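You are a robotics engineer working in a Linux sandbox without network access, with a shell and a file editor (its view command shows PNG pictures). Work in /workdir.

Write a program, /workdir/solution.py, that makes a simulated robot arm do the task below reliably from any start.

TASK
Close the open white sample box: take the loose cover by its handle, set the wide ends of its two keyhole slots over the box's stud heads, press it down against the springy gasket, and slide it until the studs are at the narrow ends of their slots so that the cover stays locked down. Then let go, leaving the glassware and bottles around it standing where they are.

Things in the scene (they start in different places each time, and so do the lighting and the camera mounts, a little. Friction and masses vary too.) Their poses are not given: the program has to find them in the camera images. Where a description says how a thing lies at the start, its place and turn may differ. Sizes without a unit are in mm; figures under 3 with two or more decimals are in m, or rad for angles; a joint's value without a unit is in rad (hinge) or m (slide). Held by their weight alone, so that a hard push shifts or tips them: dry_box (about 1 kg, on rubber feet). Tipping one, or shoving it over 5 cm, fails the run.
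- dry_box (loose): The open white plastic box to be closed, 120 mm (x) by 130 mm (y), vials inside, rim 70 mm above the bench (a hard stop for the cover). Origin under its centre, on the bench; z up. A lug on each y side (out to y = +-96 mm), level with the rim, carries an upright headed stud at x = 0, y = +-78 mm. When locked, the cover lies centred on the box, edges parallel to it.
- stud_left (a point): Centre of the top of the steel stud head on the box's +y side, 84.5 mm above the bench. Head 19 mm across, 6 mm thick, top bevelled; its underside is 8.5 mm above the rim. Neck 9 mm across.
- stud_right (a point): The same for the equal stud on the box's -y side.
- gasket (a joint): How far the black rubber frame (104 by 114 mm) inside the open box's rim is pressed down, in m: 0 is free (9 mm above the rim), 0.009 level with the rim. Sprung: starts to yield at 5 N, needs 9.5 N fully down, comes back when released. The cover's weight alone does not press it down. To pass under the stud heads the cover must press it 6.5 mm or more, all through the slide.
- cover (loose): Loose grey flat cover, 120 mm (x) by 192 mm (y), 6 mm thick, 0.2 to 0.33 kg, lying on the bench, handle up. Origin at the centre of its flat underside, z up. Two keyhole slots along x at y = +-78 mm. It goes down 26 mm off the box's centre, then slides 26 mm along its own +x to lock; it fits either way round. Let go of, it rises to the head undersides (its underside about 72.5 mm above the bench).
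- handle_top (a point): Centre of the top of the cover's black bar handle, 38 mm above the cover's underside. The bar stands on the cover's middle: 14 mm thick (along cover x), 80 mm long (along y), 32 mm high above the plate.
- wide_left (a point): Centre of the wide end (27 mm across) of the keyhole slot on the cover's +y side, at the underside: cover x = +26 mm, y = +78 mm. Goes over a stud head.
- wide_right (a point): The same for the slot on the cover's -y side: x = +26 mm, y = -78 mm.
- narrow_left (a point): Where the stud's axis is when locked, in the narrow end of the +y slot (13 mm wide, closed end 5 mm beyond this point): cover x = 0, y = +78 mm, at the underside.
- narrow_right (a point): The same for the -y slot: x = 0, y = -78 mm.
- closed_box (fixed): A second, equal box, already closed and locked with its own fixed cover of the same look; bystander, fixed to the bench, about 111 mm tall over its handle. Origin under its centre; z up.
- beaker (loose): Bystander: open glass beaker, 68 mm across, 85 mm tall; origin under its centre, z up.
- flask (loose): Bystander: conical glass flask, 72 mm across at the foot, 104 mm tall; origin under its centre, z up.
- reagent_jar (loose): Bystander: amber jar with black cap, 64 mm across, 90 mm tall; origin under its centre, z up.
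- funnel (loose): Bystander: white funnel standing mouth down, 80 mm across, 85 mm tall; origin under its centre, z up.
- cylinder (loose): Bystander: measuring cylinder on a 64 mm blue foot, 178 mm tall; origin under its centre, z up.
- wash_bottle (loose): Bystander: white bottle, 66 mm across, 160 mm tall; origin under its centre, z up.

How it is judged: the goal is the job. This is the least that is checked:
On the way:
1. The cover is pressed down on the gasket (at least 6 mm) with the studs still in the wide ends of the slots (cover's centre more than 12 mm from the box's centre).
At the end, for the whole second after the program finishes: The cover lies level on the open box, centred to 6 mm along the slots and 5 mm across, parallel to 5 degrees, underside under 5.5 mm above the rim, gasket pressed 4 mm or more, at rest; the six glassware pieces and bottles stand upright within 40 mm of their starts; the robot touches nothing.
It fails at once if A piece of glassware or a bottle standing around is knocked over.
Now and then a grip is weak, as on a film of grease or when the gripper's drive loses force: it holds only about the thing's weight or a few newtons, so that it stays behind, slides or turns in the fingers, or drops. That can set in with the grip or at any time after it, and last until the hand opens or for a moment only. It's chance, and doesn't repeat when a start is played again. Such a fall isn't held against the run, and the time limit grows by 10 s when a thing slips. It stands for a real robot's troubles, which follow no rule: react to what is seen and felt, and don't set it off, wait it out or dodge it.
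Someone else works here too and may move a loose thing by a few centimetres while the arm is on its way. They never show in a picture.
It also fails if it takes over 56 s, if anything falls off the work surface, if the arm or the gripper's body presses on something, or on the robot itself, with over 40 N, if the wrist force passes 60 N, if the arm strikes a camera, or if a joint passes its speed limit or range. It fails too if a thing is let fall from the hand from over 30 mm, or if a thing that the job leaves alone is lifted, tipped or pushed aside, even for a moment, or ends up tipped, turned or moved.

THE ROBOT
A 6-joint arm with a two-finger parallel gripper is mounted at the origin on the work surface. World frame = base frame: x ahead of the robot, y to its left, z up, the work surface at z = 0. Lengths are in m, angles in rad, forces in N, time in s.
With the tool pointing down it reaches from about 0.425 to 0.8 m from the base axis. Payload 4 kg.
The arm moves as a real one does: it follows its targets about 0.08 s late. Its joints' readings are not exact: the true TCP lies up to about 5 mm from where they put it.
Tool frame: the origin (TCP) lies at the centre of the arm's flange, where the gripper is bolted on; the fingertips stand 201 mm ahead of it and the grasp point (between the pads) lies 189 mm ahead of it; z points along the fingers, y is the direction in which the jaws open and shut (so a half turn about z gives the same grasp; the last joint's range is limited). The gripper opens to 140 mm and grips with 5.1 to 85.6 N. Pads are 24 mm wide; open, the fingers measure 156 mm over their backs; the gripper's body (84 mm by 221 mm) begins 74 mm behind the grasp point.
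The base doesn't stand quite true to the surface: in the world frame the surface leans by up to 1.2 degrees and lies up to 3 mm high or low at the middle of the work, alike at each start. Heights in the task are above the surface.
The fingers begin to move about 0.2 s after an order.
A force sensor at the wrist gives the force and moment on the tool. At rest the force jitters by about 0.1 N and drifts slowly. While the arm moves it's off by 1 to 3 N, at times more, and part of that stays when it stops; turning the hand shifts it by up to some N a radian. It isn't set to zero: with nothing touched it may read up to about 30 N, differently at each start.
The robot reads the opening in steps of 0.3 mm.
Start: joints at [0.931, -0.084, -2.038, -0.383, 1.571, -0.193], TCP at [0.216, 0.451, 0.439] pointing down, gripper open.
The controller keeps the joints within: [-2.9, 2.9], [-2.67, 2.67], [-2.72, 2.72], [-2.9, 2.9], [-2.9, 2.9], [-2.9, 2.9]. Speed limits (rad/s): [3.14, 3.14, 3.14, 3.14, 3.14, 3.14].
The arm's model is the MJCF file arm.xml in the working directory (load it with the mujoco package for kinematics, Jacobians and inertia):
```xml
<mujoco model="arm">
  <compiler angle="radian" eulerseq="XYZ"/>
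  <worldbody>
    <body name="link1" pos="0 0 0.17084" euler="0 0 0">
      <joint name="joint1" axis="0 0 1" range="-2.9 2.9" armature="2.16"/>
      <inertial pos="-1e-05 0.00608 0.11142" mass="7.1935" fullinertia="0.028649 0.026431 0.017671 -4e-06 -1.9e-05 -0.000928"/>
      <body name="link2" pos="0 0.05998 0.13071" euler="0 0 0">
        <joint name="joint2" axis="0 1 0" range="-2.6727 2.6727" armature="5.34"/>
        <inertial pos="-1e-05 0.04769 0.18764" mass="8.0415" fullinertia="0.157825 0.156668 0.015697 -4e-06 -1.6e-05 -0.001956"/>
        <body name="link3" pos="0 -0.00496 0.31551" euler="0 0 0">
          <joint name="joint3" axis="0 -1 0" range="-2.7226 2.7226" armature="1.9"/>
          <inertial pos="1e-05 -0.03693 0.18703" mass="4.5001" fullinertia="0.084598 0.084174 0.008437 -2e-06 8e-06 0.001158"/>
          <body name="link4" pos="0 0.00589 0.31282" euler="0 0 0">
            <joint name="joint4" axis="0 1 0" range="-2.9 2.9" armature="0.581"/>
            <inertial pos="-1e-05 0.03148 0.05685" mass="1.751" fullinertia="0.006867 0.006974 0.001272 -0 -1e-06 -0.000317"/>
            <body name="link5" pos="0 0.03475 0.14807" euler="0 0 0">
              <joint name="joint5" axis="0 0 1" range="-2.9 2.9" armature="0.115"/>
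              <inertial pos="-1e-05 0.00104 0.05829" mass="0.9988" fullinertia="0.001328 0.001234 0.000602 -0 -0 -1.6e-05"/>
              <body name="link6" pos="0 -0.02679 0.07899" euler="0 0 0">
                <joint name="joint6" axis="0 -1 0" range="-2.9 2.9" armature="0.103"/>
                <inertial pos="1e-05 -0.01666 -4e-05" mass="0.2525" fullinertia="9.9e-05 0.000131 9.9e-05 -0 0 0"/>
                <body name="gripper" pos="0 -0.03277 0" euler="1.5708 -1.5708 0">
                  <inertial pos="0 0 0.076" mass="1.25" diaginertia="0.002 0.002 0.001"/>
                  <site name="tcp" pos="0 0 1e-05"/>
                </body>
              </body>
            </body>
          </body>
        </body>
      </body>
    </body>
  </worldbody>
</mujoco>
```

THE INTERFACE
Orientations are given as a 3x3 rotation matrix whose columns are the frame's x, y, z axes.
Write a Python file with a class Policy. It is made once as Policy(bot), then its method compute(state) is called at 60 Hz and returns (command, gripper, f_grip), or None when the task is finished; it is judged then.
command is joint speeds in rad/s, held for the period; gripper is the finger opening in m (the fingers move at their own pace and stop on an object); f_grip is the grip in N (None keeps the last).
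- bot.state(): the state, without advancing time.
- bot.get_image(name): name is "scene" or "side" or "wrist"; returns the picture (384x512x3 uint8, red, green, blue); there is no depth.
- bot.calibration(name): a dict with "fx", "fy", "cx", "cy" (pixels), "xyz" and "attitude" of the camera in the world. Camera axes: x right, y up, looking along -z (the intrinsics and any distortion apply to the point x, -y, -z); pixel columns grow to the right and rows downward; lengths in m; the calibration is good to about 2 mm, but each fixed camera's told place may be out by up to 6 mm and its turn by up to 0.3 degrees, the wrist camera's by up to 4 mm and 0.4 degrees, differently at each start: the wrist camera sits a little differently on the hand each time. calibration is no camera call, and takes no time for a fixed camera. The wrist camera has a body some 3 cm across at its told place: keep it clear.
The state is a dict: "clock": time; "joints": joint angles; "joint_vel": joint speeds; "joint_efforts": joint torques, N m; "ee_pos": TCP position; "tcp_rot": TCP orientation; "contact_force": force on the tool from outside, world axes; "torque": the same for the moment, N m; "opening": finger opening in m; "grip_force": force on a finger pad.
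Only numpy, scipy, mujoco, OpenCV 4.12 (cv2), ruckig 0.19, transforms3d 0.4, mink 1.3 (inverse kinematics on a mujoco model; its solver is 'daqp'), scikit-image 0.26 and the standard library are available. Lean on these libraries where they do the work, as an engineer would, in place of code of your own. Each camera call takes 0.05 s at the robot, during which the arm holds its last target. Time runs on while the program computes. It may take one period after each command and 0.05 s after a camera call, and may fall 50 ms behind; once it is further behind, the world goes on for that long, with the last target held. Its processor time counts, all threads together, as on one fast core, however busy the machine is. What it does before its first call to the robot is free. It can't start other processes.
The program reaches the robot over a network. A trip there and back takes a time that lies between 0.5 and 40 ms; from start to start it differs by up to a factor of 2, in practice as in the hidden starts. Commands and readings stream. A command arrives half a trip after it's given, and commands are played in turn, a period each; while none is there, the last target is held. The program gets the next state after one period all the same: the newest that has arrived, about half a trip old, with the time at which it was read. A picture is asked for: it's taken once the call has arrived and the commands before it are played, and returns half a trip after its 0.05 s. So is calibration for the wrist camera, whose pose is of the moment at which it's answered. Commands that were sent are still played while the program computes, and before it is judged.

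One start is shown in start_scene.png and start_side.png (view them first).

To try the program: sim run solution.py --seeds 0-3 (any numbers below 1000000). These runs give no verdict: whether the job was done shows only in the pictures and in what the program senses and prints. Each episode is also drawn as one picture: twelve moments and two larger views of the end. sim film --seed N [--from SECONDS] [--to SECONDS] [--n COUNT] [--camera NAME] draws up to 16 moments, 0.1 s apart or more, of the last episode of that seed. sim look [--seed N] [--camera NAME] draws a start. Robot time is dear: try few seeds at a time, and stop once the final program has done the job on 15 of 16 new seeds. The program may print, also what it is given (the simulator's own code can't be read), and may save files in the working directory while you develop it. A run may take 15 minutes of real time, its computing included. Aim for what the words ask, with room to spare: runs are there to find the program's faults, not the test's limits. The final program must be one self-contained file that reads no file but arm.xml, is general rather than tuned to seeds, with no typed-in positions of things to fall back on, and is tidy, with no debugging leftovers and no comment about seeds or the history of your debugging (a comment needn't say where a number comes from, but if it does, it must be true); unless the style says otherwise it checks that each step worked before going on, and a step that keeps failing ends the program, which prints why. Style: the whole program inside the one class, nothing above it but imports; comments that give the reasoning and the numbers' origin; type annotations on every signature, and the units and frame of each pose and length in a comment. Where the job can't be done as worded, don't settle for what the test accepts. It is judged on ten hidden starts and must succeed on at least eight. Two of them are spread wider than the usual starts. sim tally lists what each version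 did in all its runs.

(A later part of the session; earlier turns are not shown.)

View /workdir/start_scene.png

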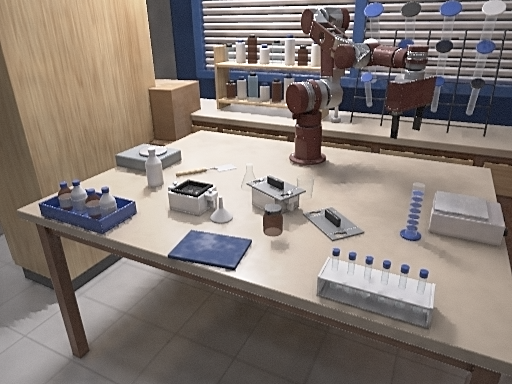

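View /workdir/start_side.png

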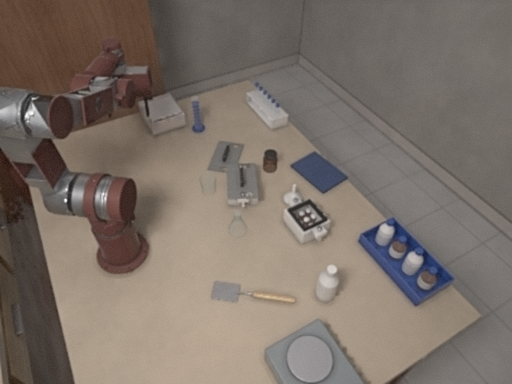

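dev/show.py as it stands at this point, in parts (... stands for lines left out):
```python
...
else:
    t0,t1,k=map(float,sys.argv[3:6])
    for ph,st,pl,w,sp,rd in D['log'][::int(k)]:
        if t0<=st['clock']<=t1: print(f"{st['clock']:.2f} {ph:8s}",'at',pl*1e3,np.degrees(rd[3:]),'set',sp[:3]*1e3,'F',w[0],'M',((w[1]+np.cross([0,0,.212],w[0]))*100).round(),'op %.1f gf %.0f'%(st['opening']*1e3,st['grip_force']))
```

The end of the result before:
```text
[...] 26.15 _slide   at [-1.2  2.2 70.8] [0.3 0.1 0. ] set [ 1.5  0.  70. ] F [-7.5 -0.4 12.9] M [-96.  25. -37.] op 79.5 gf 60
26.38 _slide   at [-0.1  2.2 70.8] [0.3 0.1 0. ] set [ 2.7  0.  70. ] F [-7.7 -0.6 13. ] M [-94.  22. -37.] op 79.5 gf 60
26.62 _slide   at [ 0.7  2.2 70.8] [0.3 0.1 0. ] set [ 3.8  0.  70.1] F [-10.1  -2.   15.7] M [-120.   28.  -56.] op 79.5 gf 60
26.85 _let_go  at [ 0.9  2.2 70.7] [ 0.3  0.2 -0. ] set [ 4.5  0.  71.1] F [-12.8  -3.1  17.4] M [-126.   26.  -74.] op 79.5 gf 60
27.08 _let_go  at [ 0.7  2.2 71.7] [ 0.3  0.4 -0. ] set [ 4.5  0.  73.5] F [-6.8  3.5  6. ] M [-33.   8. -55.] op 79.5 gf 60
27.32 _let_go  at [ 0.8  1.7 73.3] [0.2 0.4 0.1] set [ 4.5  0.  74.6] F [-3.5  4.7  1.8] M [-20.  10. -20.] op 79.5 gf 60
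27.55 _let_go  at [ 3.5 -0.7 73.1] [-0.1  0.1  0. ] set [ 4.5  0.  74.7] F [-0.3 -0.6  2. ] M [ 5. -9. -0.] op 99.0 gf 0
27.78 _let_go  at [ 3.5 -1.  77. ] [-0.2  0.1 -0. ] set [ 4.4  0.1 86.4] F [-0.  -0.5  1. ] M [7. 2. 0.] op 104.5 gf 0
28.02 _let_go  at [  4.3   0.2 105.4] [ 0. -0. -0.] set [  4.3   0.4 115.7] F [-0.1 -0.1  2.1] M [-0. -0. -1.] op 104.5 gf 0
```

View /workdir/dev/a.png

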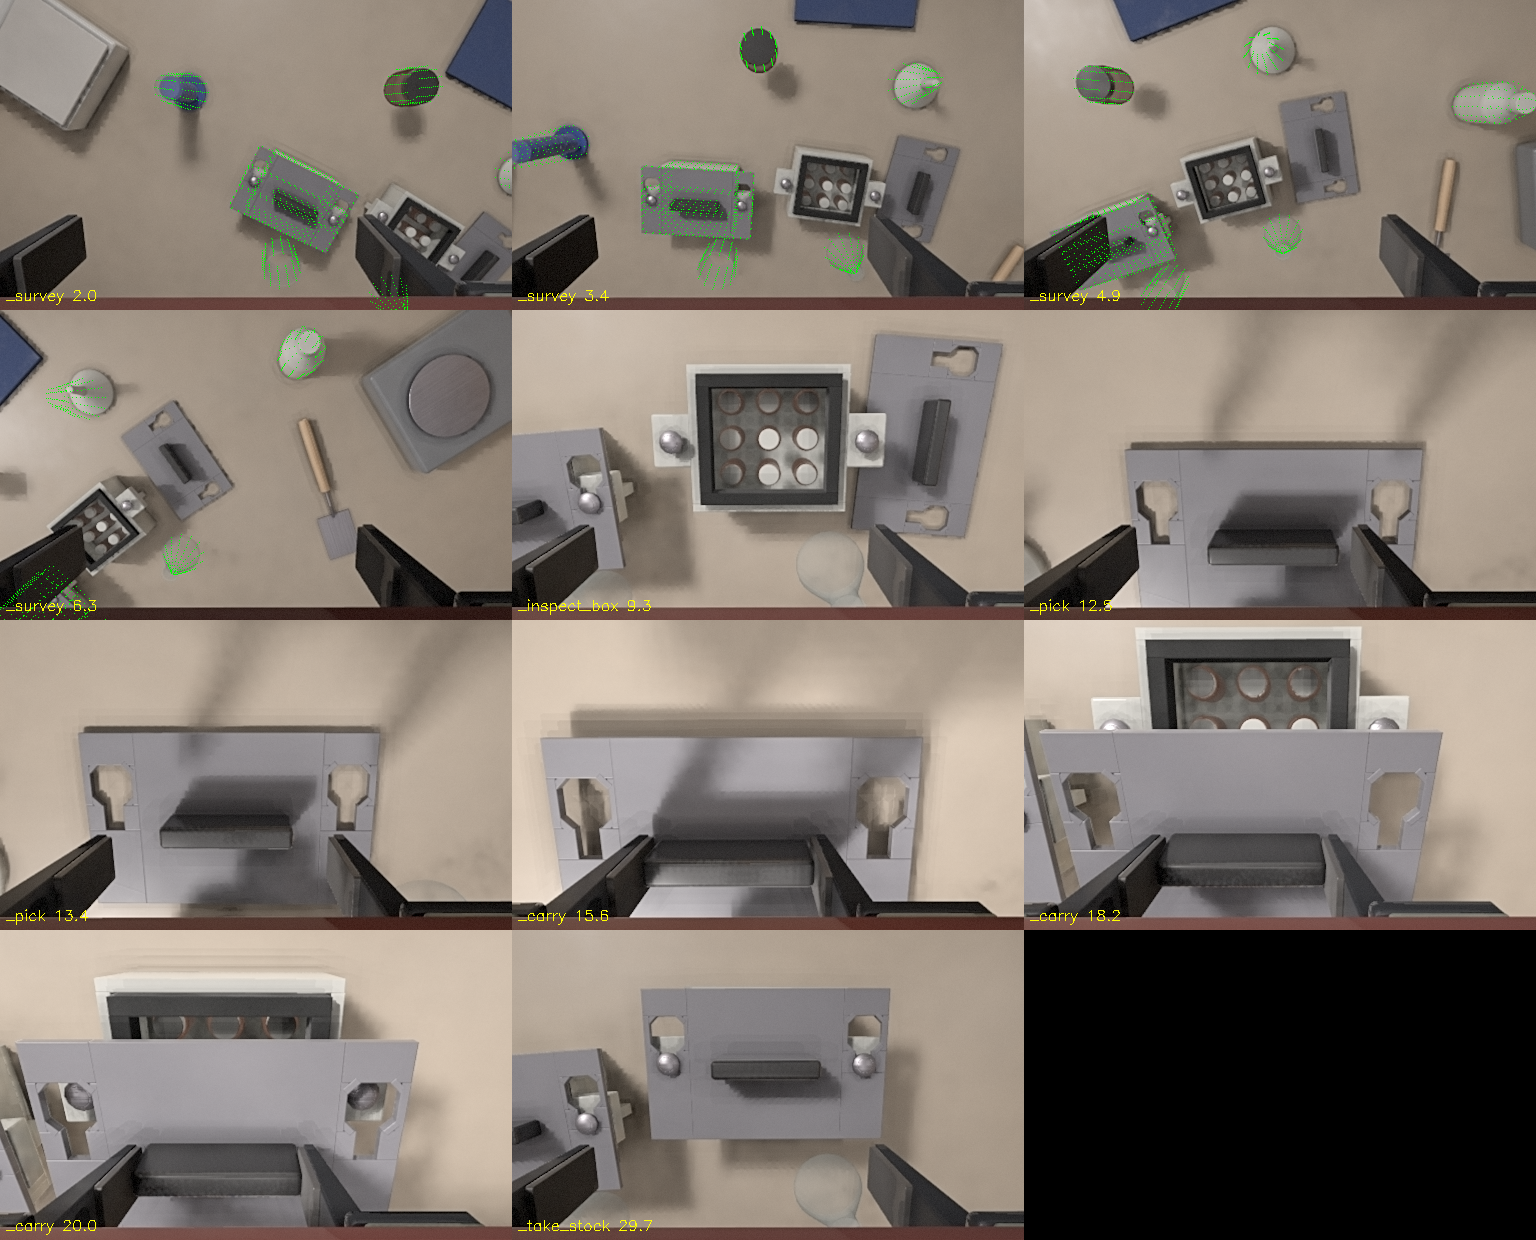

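```bash
cd /workdir; python - <<'E'
import sys;sys.path.insert(0,'dev')
from ed import *
s=open('solution.py').read()
i=s.index("    # ------------------------------------------------------------------- the job")
s=s[:i]+'''    # ------------------------------------------------------------------- the job

    def _run(self) -> Steps:
        """Try until the cover is seen to be locked. After a setback: let go, find the cover, start from there."""
        yield from self._survey()
        yield from self._inspect_box(self._plan())
        to_go = None  # m, how far the cover has still to slide, once the studs are in its slots
        for _ in range(5):
            try:
                yield from self._pick(seated=to_go is not None)
                if to_go is None:
                    yield from self._lift()
                    yield from self._seat()
                    yield from self._slide(-self._held_place()[0], self.PRESS)
                else:
                    push = self.PRESS - 2.5  # N: the sensor was zeroed with the cover's weight already on the box
                    yield from self._press(push)
                    yield from self._slide(to_go, push)
            except self.Setback as why:
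                print(f"{self.state['clock']:.1f} s: {why}")
            yield from self._let_go()
            to_go = yield from self._take_stock()
            if to_go is not None and to_go < 0.0035:  # the picture tells this to about 1.5 mm
                print(f"{self.state['clock']:.1f} s: locked, the studs are seen {to_go * 1e3:.1f} mm from the narrow ends")
                return
        raise self.Failure("the cover is still not locked after five tries")

    def _look_down(self, bearing: float, radius: float = 0.57) -> Steps:
        """Return a view from high up, at a bearing (rad) and radius (m) from the base; it spans about 0.95 by 0.55 m."""
        yield from self._move(self._tool_at((bearing * self.ARC, radius, 0.71, bearing, 0, 0)))
        return (yield from self._look())

    def _survey(self) -> Steps:
        """Find everything from views that together cover the arm's reach."""
        views = []
        for bearing in self.BEARINGS:
            views.append((yield from self._look_down(bearing)))
        self._read_survey(views)

    def _read_survey(self, views: list[View]) -> None:
        """Each thing found is masked out, so that it can't be taken for the next."""
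        self.box = self._find_upright(views, "open box", self.box_edges, 0.079, 0.0)
        self.closed = self._find_upright(views, "closed box", self.cover_edges, 0.006, self.LOCKED)
        for view in views:
            self._hide(view, self._cover_points(self.closed), 3)
        self.cover = self._find_upright(views, "cover", self.cover_edges, 0.006, 0.0)
        closed_foot = self.closed @ self._pose((0, 0, -self.LOCKED))
        closed = np.vstack([self._cover_points(self.closed), self._box_points(closed_foot)])
        for view, points in product(views, (closed, self._box_points(self.box), self._cover_points(self.cover))):
            self._hide(view, points, 3)
        bench = float(np.mean([pose[2, 3] for pose in (self.box, closed_foot, self.cover)]))
        self.bystanders = np.vstack([closed, self._find_glassware(views, bench)])

    def _viewpoint(self, target: np.ndarray, turn: float) -> np.ndarray:
        """World tool pose at a safe height over a world pose on the bench, turned (rad) about its z.

        The offset puts the thing in mid picture with the camera inside its outline, so that no side
        wall blurs the edges.
        """
        return target @ self._pose((0, 0, self.SAFE_TCP), (0, 0, turn)) @ self._pose((-0.045, 0.017, 0), (np.pi, 0, 0))

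    def _inspect_box(self, grasp: Grasp) -> Steps:
        """Measure the box's height and lean from close by, with the hand turned as it will be for placing."""
        slack = (0.02, 0.02, 0.02, 0.03, 0.03, 0.1)
        for _ in range(3):
            yield from self._travel(self._viewpoint(self.box, grasp.turn))
            view = yield from self._look(exact=True)
            fit = max((self._fit([view], self.box_edges, guess, slack, (8, 6, 4, 3, 2, 2))
                       for guess in self._find_near(view, self.box_edges, 0.079, self.box, 0.6)),
                      key=lambda fit: fit.score * fit.count)
            if fit.score < 0.45:
                raise self.Failure("the open box is not where the survey saw it")
            shift, self.box = self._between(self.box, fit.pose), fit.pose
            if np.linalg.norm(shift[:2]) < 0.02:  # otherwise it was moved, and this was a poor view of it
                return

    def _pick(self, seated: bool) -> Steps:
        """Hover over the handle until the picture agrees with the hand's place, then grip it."""
        grasp = self._plan(seated)
        for _ in range(4):
            self.opening = grasp.width + 0.03  # 15 mm a side, and the fingers' backs stay inside the studs
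            yield from self._travel(self.cover @ self._pose((0, 0, 0.05)) @ self._grip_pose(grasp))
            view = yield from self._look(exact=True)
            fit = self._fit_cover([view], self._find_near(view, self.cover_edges, 0.006, self.cover, 0.6),
                                  (0.02, 0.02, 0.015, 0.03, 0.03, 0.1))
            if fit.score < 0.55:
                raise self.Setback("the cover is not where it was")
            shift, self.cover = self._between(self.cover, fit.pose), fit.pose
            if np.linalg.norm(shift[:2]) < 0.012 and abs(shift[5]) < 0.08:
                break
            grasp = self._plan(seated)
        else:
            raise self.Setback("the cover does not stay put")
        yield from self._move(self.cover @ self._pose((0, 0, 0.03)) @ self._grip_pose(grasp), 0.1, blend=0.25)
        yield from self._move(self.cover @ self._grip_pose(grasp), 0.06, guard=8.0)
        yield from self._settle()
        self.opening = 0.0
        for _ in range(45):
            yield from self._tick()
            if self.state["grip_force"] > 0.5 * self.GRIP:
                break
        else:
            raise self.Setback("the grip did not build up")
        yield from self._wait(0.05)
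        if abs(self.state["opening"] - grasp.width) > 0.005:
            raise self.Setback("the fingers did not close on the handle")
        self.held = grasp
        self.in_hand = np.linalg.inv(self._tool(self.state)) @ self.cover

    def _see_held(self, view: View) -> np.ndarray:
        """Update the cover's pose in the hand; returns how it has shifted there (m, rad, cover frame)."""
        guess = view.tool @ self.in_hand
        fit = self._fit([view], self.cover_edges, guess, (0.005, 0.005, 0.005, 0.005, 0.02, 0.03), (8, 5, 3, 2, 2))
        if fit.score < 0.8:  # it may hang lower, and have swung about the jaws' axis through the pads
            pads = view.tool @ self._pose((0, 0, self.TIP - 0.012))
            guesses = [pads @ self._pose((0, 0, drop), (0, swing, 0)) @ np.linalg.inv(pads) @ guess
                       for drop in (0, 0.008, 0.016) for swing in (-0.3, -0.15, 0, 0.15, 0.3)]
            others = [self._fit([view], self.cover_edges, other, (0.02, 0.02, 0.02, 0.05, 0.1, 0.1), (10, 7, 5, 3, 2, 2))
                      for other in guesses]
            fit = max([fit] + [other for other in others if other.score > fit.score + 0.05], key=lambda fit: fit.score)
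        if fit.score < 0.5:
            raise self.Setback("the cover has turned in the fingers")
        self.in_hand = np.linalg.inv(view.tool) @ fit.pose
        return self._between(guess, fit.pose)

    def _see_box(self, view: View) -> Fit:
        """The box from what shows of it past the held cover. It can only have slid, so its lean is kept."""
        self._hide(view, self._cover_points(view.tool @ self.in_hand), 5)
        return max((self._fit([view], self.box_edges, guess, (0.02, 0.02, 0.002, 0.001, 0.001, 0.1))
                    for guess in self._find_near(view, self.box_edges, 0.079, self.box, 0.42)),
                   key=lambda fit: fit.score ** 2 * fit.count)

    def _hold_at(self, x: float, z: float) -> np.ndarray:
        """World tool pose that puts the held cover square over the box, at box x and z (m)."""
        return self.box @ self._pose((x, 0, z)) @ np.linalg.inv(self.in_hand)

    def _held_place(self) -> np.ndarray:
        """The held cover's position (m) in the box's frame, by the joint readings."""
        return self._between(self.box, self._tool(self.state) @ self.in_hand)[:3]

    def _lift(self) -> Steps:
        """Raise the cover by 12 mm and check that it came along."""
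        yield from self._move(self._pose((0, 0, 0.012)) @ self._set_point(), 0.1)
        if self._see_held((yield from self._look()))[2] < -0.004:
            raise self.Setback("the cover did not rise with the hand")

    def _seat(self) -> Steps:
        """Carry the cover to the box, line its wide ends up with the studs, and press it onto the rim."""
        grasp, peek = self.held, self.held.peek
        for _ in range(5):
            self.cover = self._set_point() @ self.in_hand
            self._plan()  # the box may have been moved closer to something
            height = self._carry_height(grasp, peek)
            yield from self._move(self._raised(height) @ np.linalg.inv(self.in_hand), 0.3, blend=0.2)
            yield from self._move(self._hold_at(peek, height), 0.3)
            view = yield from self._look()
            self._see_held(view)
            fit = self._see_box(view)
            if fit.score < 0.6 or fit.count < 60:
                peek = 1.6 * grasp.peek if peek == grasp.peek else 0.4 * grasp.peek  # it may be hidden or out of view
                continue
            shift, self.box, peek = self._between(self.box, fit.pose), fit.pose, grasp.peek
            if np.linalg.norm(shift[:2]) > 0.012:
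                continue  # it has been moved, so this was a poor view of it
            yield from self._move(self._hold_at(-self.STROKE, height), 0.2, blend=0.25)
            yield from self._move(self._hold_at(-self.STROKE, self.STUD_TOP + 0.008), 0.15)
            view = yield from self._look(exact=True)
            self._see_held(view)
            fit = self._see_box(view)
            # With a peek from the far side, too little of the box shows from here to check.
            if peek < 0 and (fit.score < 0.5 or np.linalg.norm(self._between(self.box, fit.pose)[:2]) > 0.004):
                continue
            yield from self._move(self._hold_at(-self.STROKE, self.STUD_TOP + 0.003), 0.05)
            yield from self._settle(exact=True)
            if (yield from self._enter()):
                yield from self._press(self.PRESS)
                return
        raise self.Setback("the slots would not line up with the studs")

    def _force(self) -> np.ndarray:
        """Force on the tool (N) along the box's axes."""
        return self._wrench()[0] @ self.box[:3, :3]

    def _nudge(self, velocity: ArrayLike, level: bool = False) -> Steps:
        """One period of moving the set point at a velocity (m/s) along the box's axes.

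        With `level`, the cover also rolls about box x towards an even load. A roll of 0.8 degrees
        would leave one end too high to pass under its stud head, and the pictures give only half that.
        """
        centre = (self._set_point() @ self.in_hand)[:3, 3]  # m, world
        force, moment = self._wrench()
        roll = (moment + np.cross(self.state["ee_pos"] - centre, force)) @ self.box[:3, 0]  # N m, about the cover
        rate = np.clip(0.03 * (roll - np.clip(roll, -0.15, 0.15)), -0.015, 0.015) if level else 0.0  # rad/s
        step = self._pose(centre + self.box[:3, :3] @ velocity * self.DT, self.box[:3, 0] * rate * self.DT)
        self._place(step @ self._pose(-centre) @ self._set_point())
        yield from self._tick()

    def _enter(self) -> Steps:
        """Lower the cover over the stud heads, down to 2.5 mm above the free gasket. False if it meets them."""
        for _ in range(120):
            if self._force()[2] > 4.0:
                break
            if self._held_place()[2] < self.RIM + 0.0115:
                return True
            yield from self._nudge((0, 0, -0.012))
        return False

    def _press(self, push: float) -> Steps:
        """Press the cover through the gasket's travel until the rim answers with `push` (N)."""
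        for _ in range(300):
            height = self._held_place()[2]
            if self._force()[2] > push:
                if height > self.RIM + 0.005:
                    raise self.Setback("the cover stops short of the rim")
                return
            # The arm gives about 9 N/mm and lags 0.1 s, so the rim is met at no more than 5 mm/s.
            yield from self._nudge((0, 0, -0.012 if height > self.RIM + 0.004 else -0.005), level=True)
        raise self.Setback("the rim was not felt")

    def _slide(self, stroke: float, push: float) -> Steps:
        """Slide the cover about `stroke` (m) along box x, pressing with `push` (N), until the studs stop it.

        The box's feet may hold only 3 N more than the gasket's drag, so the stop is felt for gently.
        """
        goal, drag = self._held_place()[0] + stroke, []
        for _ in range(300):
            to_go, force = goal - self._held_place()[0], self._force()
            if to_go > 0.002 or not drag:
                drag.append(-force[0])
            elif -force[0] > max(drag[-20:]) + 2.5 or to_go < -0.003:
                return  # if no stop was felt the handle may have slipped, which the next look will show
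            if force[0] < -18:
                raise self.Setback("the cover jammed while sliding")
            sink = np.clip(0.0005 * (force[2] - push), -0.004, 0.004)
            yield from self._nudge((0.015 if to_go > 0.005 else 0.005, 0, sink), level=True)
        raise self.Setback("the slide did not end")

    def _let_go(self) -> Steps:
        """Stop, see that the cover is borne by something, open the hand and draw it back."""
        held, self.held = self.held, None
        if held:
            self.cover = self._tool(self.state) @ self.in_hand
        coast = np.array(self.motion.current_position) + 0.27 * np.array(self.motion.current_velocity)  # braking way
        yield from self._move(self._tool_at(coast), guard=45.0)
        if held and abs(self.state["opening"] - held.width) < 0.006:
            if self._force()[2] < 3:
                yield from self._set_down()
            for _ in range(30):  # unload the sprung arm, or it drags the cover and box as the fingers open
                force = self._force()
                if force[2] < 6:
                    break
                yield from self._nudge((np.clip(0.003 * force[0], -0.015, 0.015), 0, 0.008))
        self.opening = min(self.state["opening"] + 0.025, 0.14)
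        for _ in range(60):
            yield from self._tick()
            if self.state["opening"] > self.opening - 0.01:
                break
        yield from self._move(self._set_point() @ self._pose((0, 0, -0.04)), 0.2, blend=0.15, guard=45.0)
        self.opening = 0.14

    def _set_down(self) -> Steps:
        """Lower the cover until something bears it, so that it is never let fall."""
        place = self._held_place()
        if np.linalg.norm(place[:2]) < 0.15 and place[2] > self.STUD_TOP + 0.015:  # not half over the box's edge
            yield from self._move(self._hold_at(-self.STROKE, place[2]), 0.2)
        yield from self._settle()
        for _ in range(420):
            if self._force()[2] > 4 or self._held_place()[2] < -0.004:
                break
            yield from self._nudge((0, 0, -0.03))
        self.cover = self._tool(self.state) @ self.in_hand

    def _take_stock(self) -> Steps:
        """Find the cover again. If the studs are in its slots, returns how far (m) it has still to slide."""
        bench = self._pose((*self.cover[:2, 3], self.box[2, 3]))  # world, under where the cover last was
        fit = view = None
        if np.linalg.norm(self._set_point()[:2, 3] - bench[:2, 3]) < 0.06:  # else it was lost on the move
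            yield from self._travel(self._viewpoint(bench, self.motion.current_position[3]))
            view = yield from self._look()
            fit = self._fit_cover([view], [self.cover], (0.02, 0.02, 0.01, 0.03, 0.03, 0.1))
        if fit is None or fit.score < 0.7:
            fit, view = yield from self._seek_cover(bench[:3, 3])
        self.cover = fit.pose
        place = self._between(self.box, self.cover)
        if np.linalg.norm(place[:2]) > 0.06 or not self.RIM - 0.005 < place[2] < self.RIM + 0.012:
            return None
        to_go = self._stud_offset(view)
        if to_go is None:  # lying this low and this square, it must have the studs in its slots all the same
            square = abs(place[1]) < 0.006 and -0.032 < place[0] < 0.008 and np.linalg.norm(place[3:]) < 0.08
            return -float(place[0]) if square else None
        studs = np.linalg.inv(self.box) @ self.cover @ self._pose((to_go, 0, 0))  # box frame: the box may have shifted
        self.box = self.box @ self._pose((*studs[:2, 3], 0), (0, 0, np.arctan2(studs[1, 0], studs[0, 0])))
        return to_go

    def _seek_cover(self, last: np.ndarray) -> Steps:
        """Return the fit of a dropped cover and its view: first from over its last world position (m), then further off."""
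        bearing = np.arctan2(last[1], last[0])
        radius = np.clip(np.hypot(*last[:2]), 0.5, 0.6)
        yield from self._move(self._pose((0, 0, max(0.0, self.SAFE_TCP - self._set_point()[2, 3]))) @ self._set_point(), blend=0.2)
        for turn in (0.0, 0.3, -0.3):
            view = yield from self._look_down(bearing + turn, radius)
            fit = self._find_fallen(view, (self._tool_at(((bearing + turn) * self.ARC, radius + 0.02, 0, 0, 0, 0)))[:2, 3])
            if fit.score > 0.7:
                return fit, view
        raise self.Failure("the cover can't be found again with its handle up")
'''
open('solution.py','w').write(s)
rep([("        except self.Failure as why:\n            print(f\"Giving up","        except (self.Failure, self.Setback) as why:  # a setback gets this far only from a step with no retry\n            print(f\"Giving up"),
("    MARGIN = 0.012 ","    ARC = 0.55            # m, typical working radius: turns the bearing about the base into a length\n    BEARINGS = (0.6, 0.2, -0.2, -0.6)  # rad about the base, of the survey's views\n    MARGIN = 0.012 "),
("self.box = self.cover = np.eye(4)                    # world; set by the survey","self.box = self.cover = self.closed = np.eye(4)      # world: open box and both covers; set by the survey"),
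("""        \"\"\"A world tool pose as x, y, z (m), yaw, and lean about world x and y (rad).

        Yaw is unwrapped around joint 1, so that a straight line between two of these never takes
        joint 6 through the gap in its range.
""","""        \"\"\"A world tool pose as arc about the base, radius, z (m), yaw, and lean about world x and y (rad).

        Moves are straight in these coordinates: long ones curve round the base and stay in reach,
        and with yaw unwrapped around joint 1 they never take joint 6 through the gap in its range.
"""),
("return np.r_[tool[:3, 3], yaw, lean[:2]]","x, y, z = tool[:3, 3]\n        return np.r_[self.ARC * np.arctan2(y, x), np.hypot(x, y), z, yaw, lean[:2]]"),
("""        x, y, z, yaw, lean_x, lean_y = coords
        return self._pose((x, y, z), (lean_x""","""        arc, radius, z, yaw, lean_x, lean_y = coords
        xyz = (radius * np.cos(arc / self.ARC), radius * np.sin(arc / self.ARC), z)
        return self._pose(xyz, (lean_x"""),
("""        self.wanted, _ = self._solve(self._set_point(), self.wanted, 2)
        limit = self.model.jnt_range[:, 1] - 0.025
        speed = np.clip((np.clip(self.wanted + self.trim, -limit, limit) - self.sent) / self.DT, -2.8, 2.8)
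""","""        limit = self.model.jnt_range[:, 1] - 0.03
        self.wanted = np.clip(self._solve(self._set_point(), self.wanted, 2)[0], -limit, limit)
        speed = np.clip((self.wanted + self.trim - self.sent) / self.DT, -2.8, 2.8)
"""),
("Move the tool straight to a world pose","Move the tool to a world pose"),
("score *= np.maximum(cv2.GaussianBlur(fft.ifft2(circle * fft.fft2(field)).real, (0, 0), 1), 0)","match = cv2.GaussianBlur(fft.ifft2(circle * fft.fft2(field)).real, (0, 0), 1)\n                # Small circles match by chance more easily, so they count for less.\n                score *= (np.maximum(match, 0) + 0.05) ** (radius / 32)"),
])
repfn('_plan','''
    def _plan(self, seated: bool = False) -> Grasp:
        """Choose the grasp, and the way round that the cover goes on (by turning the box's frame).

        Clearance comes first, then the preferred grasp, then the least turning with the cover in hand.
        """
        options = []
        around = self.bystanders if seated else np.vstack([self.bystanders, self._box_points(self.box)])
        for grasp, way in product([self.held] if self.held else self.GRASPS, (0.0,) if seated else (0.0, np.pi)):
            box = self.box @ self._pose(rotvec=(0, 0, way))
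            stops = [box @ self._pose((x, 0, self.RIM)) for x in (-self.STROKE, 0)]
            covers = stops + [self.cover] * (not self.held) + [box @ self._pose((grasp.peek, 0, 0.105))] * (not seated)
            tools = [cover @ self._grip_pose(grasp) for cover in covers]
            if not all(self._reachable(tool, 0.03 if self.held else 0.07) for tool in tools):
                continue
            room = min(self._clearance(self.cover, grasp, around, False),
                       *(self._clearance(stop, grasp, self.bystanders, True) for stop in stops))
            turning = abs(self._coords(self.cover @ self._grip_pose(grasp))[3] - self._coords(tools[0])[3])
            cramped = max(0.0, 0.425 - min(np.hypot(*tool[:2, 3]) for tool in tools))  # m inside the stated reach
            cost = grasp.cost + 0.3 * turning + 600 * max(0.0, self.MARGIN - room) + 100 * cramped
            options.append((cost, room, grasp, box))
        if not options:
            raise self.Failure("no grasp of the handle is within reach")
        _, room, grasp, self.box = min(options, key=lambda option: option[0])
        if room < -0.01:
            raise self.Failure("every grasp of the handle would hit something")
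        return grasp
''')
repfn('_carry_height','''
    def _carry_height(self, grasp: Grasp, peek: float) -> float:
        """Lowest box z (m) at which the cover clears everything on its way to box x = `peek` (m) and the studs.

        The lower it is carried, the less harm a slip can do.
        """
        grip = self._grip_pose(grasp)
        for height in (0.105, 0.13, 0.155, 0.18):
            covers = [self._raised(height)] + [self.box @ self._pose((x, 0, height)) for x in (peek, -self.STROKE)]
            start, middle, end = (self._coords(cover @ grip) for cover in covers)
            path = np.vstack([np.linspace(start, middle, 30), np.linspace(middle, end, 4)])
            if all(self._clearance(self._tool_at(coords) @ np.linalg.inv(grip), grasp, self.bystanders, True) > self.MARGIN
                   for coords in path):
                return height
        return 0.2  # above the tallest thing
''')
repfn('_carry_poses','''
    def _raised(self, height: float) -> np.ndarray:
        """World pose of the cover, level and straight above where it is, at box z = `height` (m) or more."""
        spot = np.linalg.inv(self.box) @ self.cover  # box frame
        lowest = spot[2, 3] + 0.1 * np.hypot(*spot[:2, 2])  # m: levelling must not push its high end down
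        return self.box @ self._pose((*spot[:2, 3], max(height, lowest)), (0, 0, np.arctan2(spot[1, 0], spot[0, 0])))
''')
rep([("def _reachable(self, tool: np.ndarray) -> bool:","def _reachable(self, tool: np.ndarray, spare: float) -> bool:"),
("with a little joint range to spare","with `spare` (rad) left of every joint's range"),("[:, 1] - 0.07))","[:, 1] - spare))")])
repfn('_find_fallen','''
    def _find_fallen(self, view: View, around: np.ndarray) -> Fit:
        """The cover within 0.2 m of a world x, y (m): on the bench, on a box, or leaning on something."""
        self._hide(view, self._cover_points(self.closed), 0)
        flat = [((0, 0, 0), z) for z in (0.0, 0.04, 0.082, 0.115)]  # lean (rad, world) and height over the bench (m)
        leaning = [((lean * np.cos(a), lean * np.sin(a), 0), z) for lean in (0.3, 0.6)
                   for a in np.arange(8) * np.pi / 4 for z in (-0.02, 0.04, 0.1)]
        slack, best = (0.03, 0.03, 0.05, 0.3, 0.3, 0.2), self.Fit(self.cover, 0.0, 0)
        for planes in (flat, leaning):  # lying flat is likelier, and quicker to try
            origins = [self._pose((*around, self.box[2, 3] + z), rotvec) for rotvec, z in planes]
            for guess in self._search([view], self.cover_edges, 0.006, origins, (0.56, 0.56), 0.004,
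                                      np.radians(np.arange(0, 180, 7.5)), 10):
                fit = self._fit([view], self.cover_edges, guess, slack, (6, 5, 4, 3))
                fit = self._fit_cover([view], [fit.pose], slack)
                if fit.count > 0.5 * len(self.cover_edges) and fit.score ** 2 * fit.count > best.score ** 2 * best.count:
                    best = fit
            if best.score > 0.85:
                break
        return best
''')
rep([("""    def _carry_height(s,g):
        h=super()._carry_height(g)""","""    def _carry_height(s,*g):
        h=super()._carry_height(*g)"""),("'slip %.1f sc %.2f'%(r*1e3,","'dz %.1f sc %.2f'%(r[2]*1e3,"),
("g=super()._plan(*a,**k); s.say('plan',round(g.turn,2),'box',s.d(s.box),'cover',s.d(s.cover)); return g","g=super()._plan(*a,**k); (s.held or s.say('plan',round(g.turn,2),'box',s.d(s.box),'cover',s.d(s.cover))); return g"),
("s.say('height',h,'cover',s.d(s.cover),'box',s.d(s.box))","s.say('height',h)"),
("s._wrench()@s.box[:3,:3],","np.array([s._wrench()[0],s._wrench()[1]+np.cross(st['ee_pos']-(s._tool(st)@s.in_hand)[:3,3],s._wrench()[0])])@s.box[:3,:3],"),
],'dev/wrap.txt')
rep([("(w[1]+np.cross([0,0,.212],w[0]))","w[1]")],'dev/show.py')
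E
cat > dev/t5.py <<'E'
import sys;sys.path.insert(0,'.')
from solution import *
import pickle,glob,os
p=Policy.__new__(Policy);p._build_models(); outs=[]
for f in sorted(glob.glob('dev/data/r_*'),key=os.path.getmtime)[-int(sys.argv[1]):]:
    sh=[s[1:4] for s in pickle.load(open(f,'rb'))['shots'][:4]]
    V=[p._make_view(*s) for s in sh]; p._read_survey(V); row=[]
    for v,s in zip(V,sh):
        o=s[0][:300,:,::-1].copy()
        for c,n in zip(p.bystanders[-6*144:].reshape(6,-1,3),p.GLASSWARE):
            for u in p._project(v,np.vstack([c[:12],c[-12:]])): cv2.circle(o,tuple(np.round(u).astype(int).tolist()),1,(0,255,0),-1)
            cv2.putText(o,n[:3],tuple(np.round(u+10).astype(int).tolist()),0,.5,(0,0,255))
        row.append(o)
    cv2.putText(row[0],f[-10:-4],(5,290),0,.7,(0,255,255)); outs.append(np.hstack(row))
cv2.imwrite('dev/a.png',cv2.resize(np.vstack(outs),None,fx=.85,fy=.85,interpolation=cv2.INTER_AREA))
E
python dev/t5.py 5
```

View /workdir/dev/a.png

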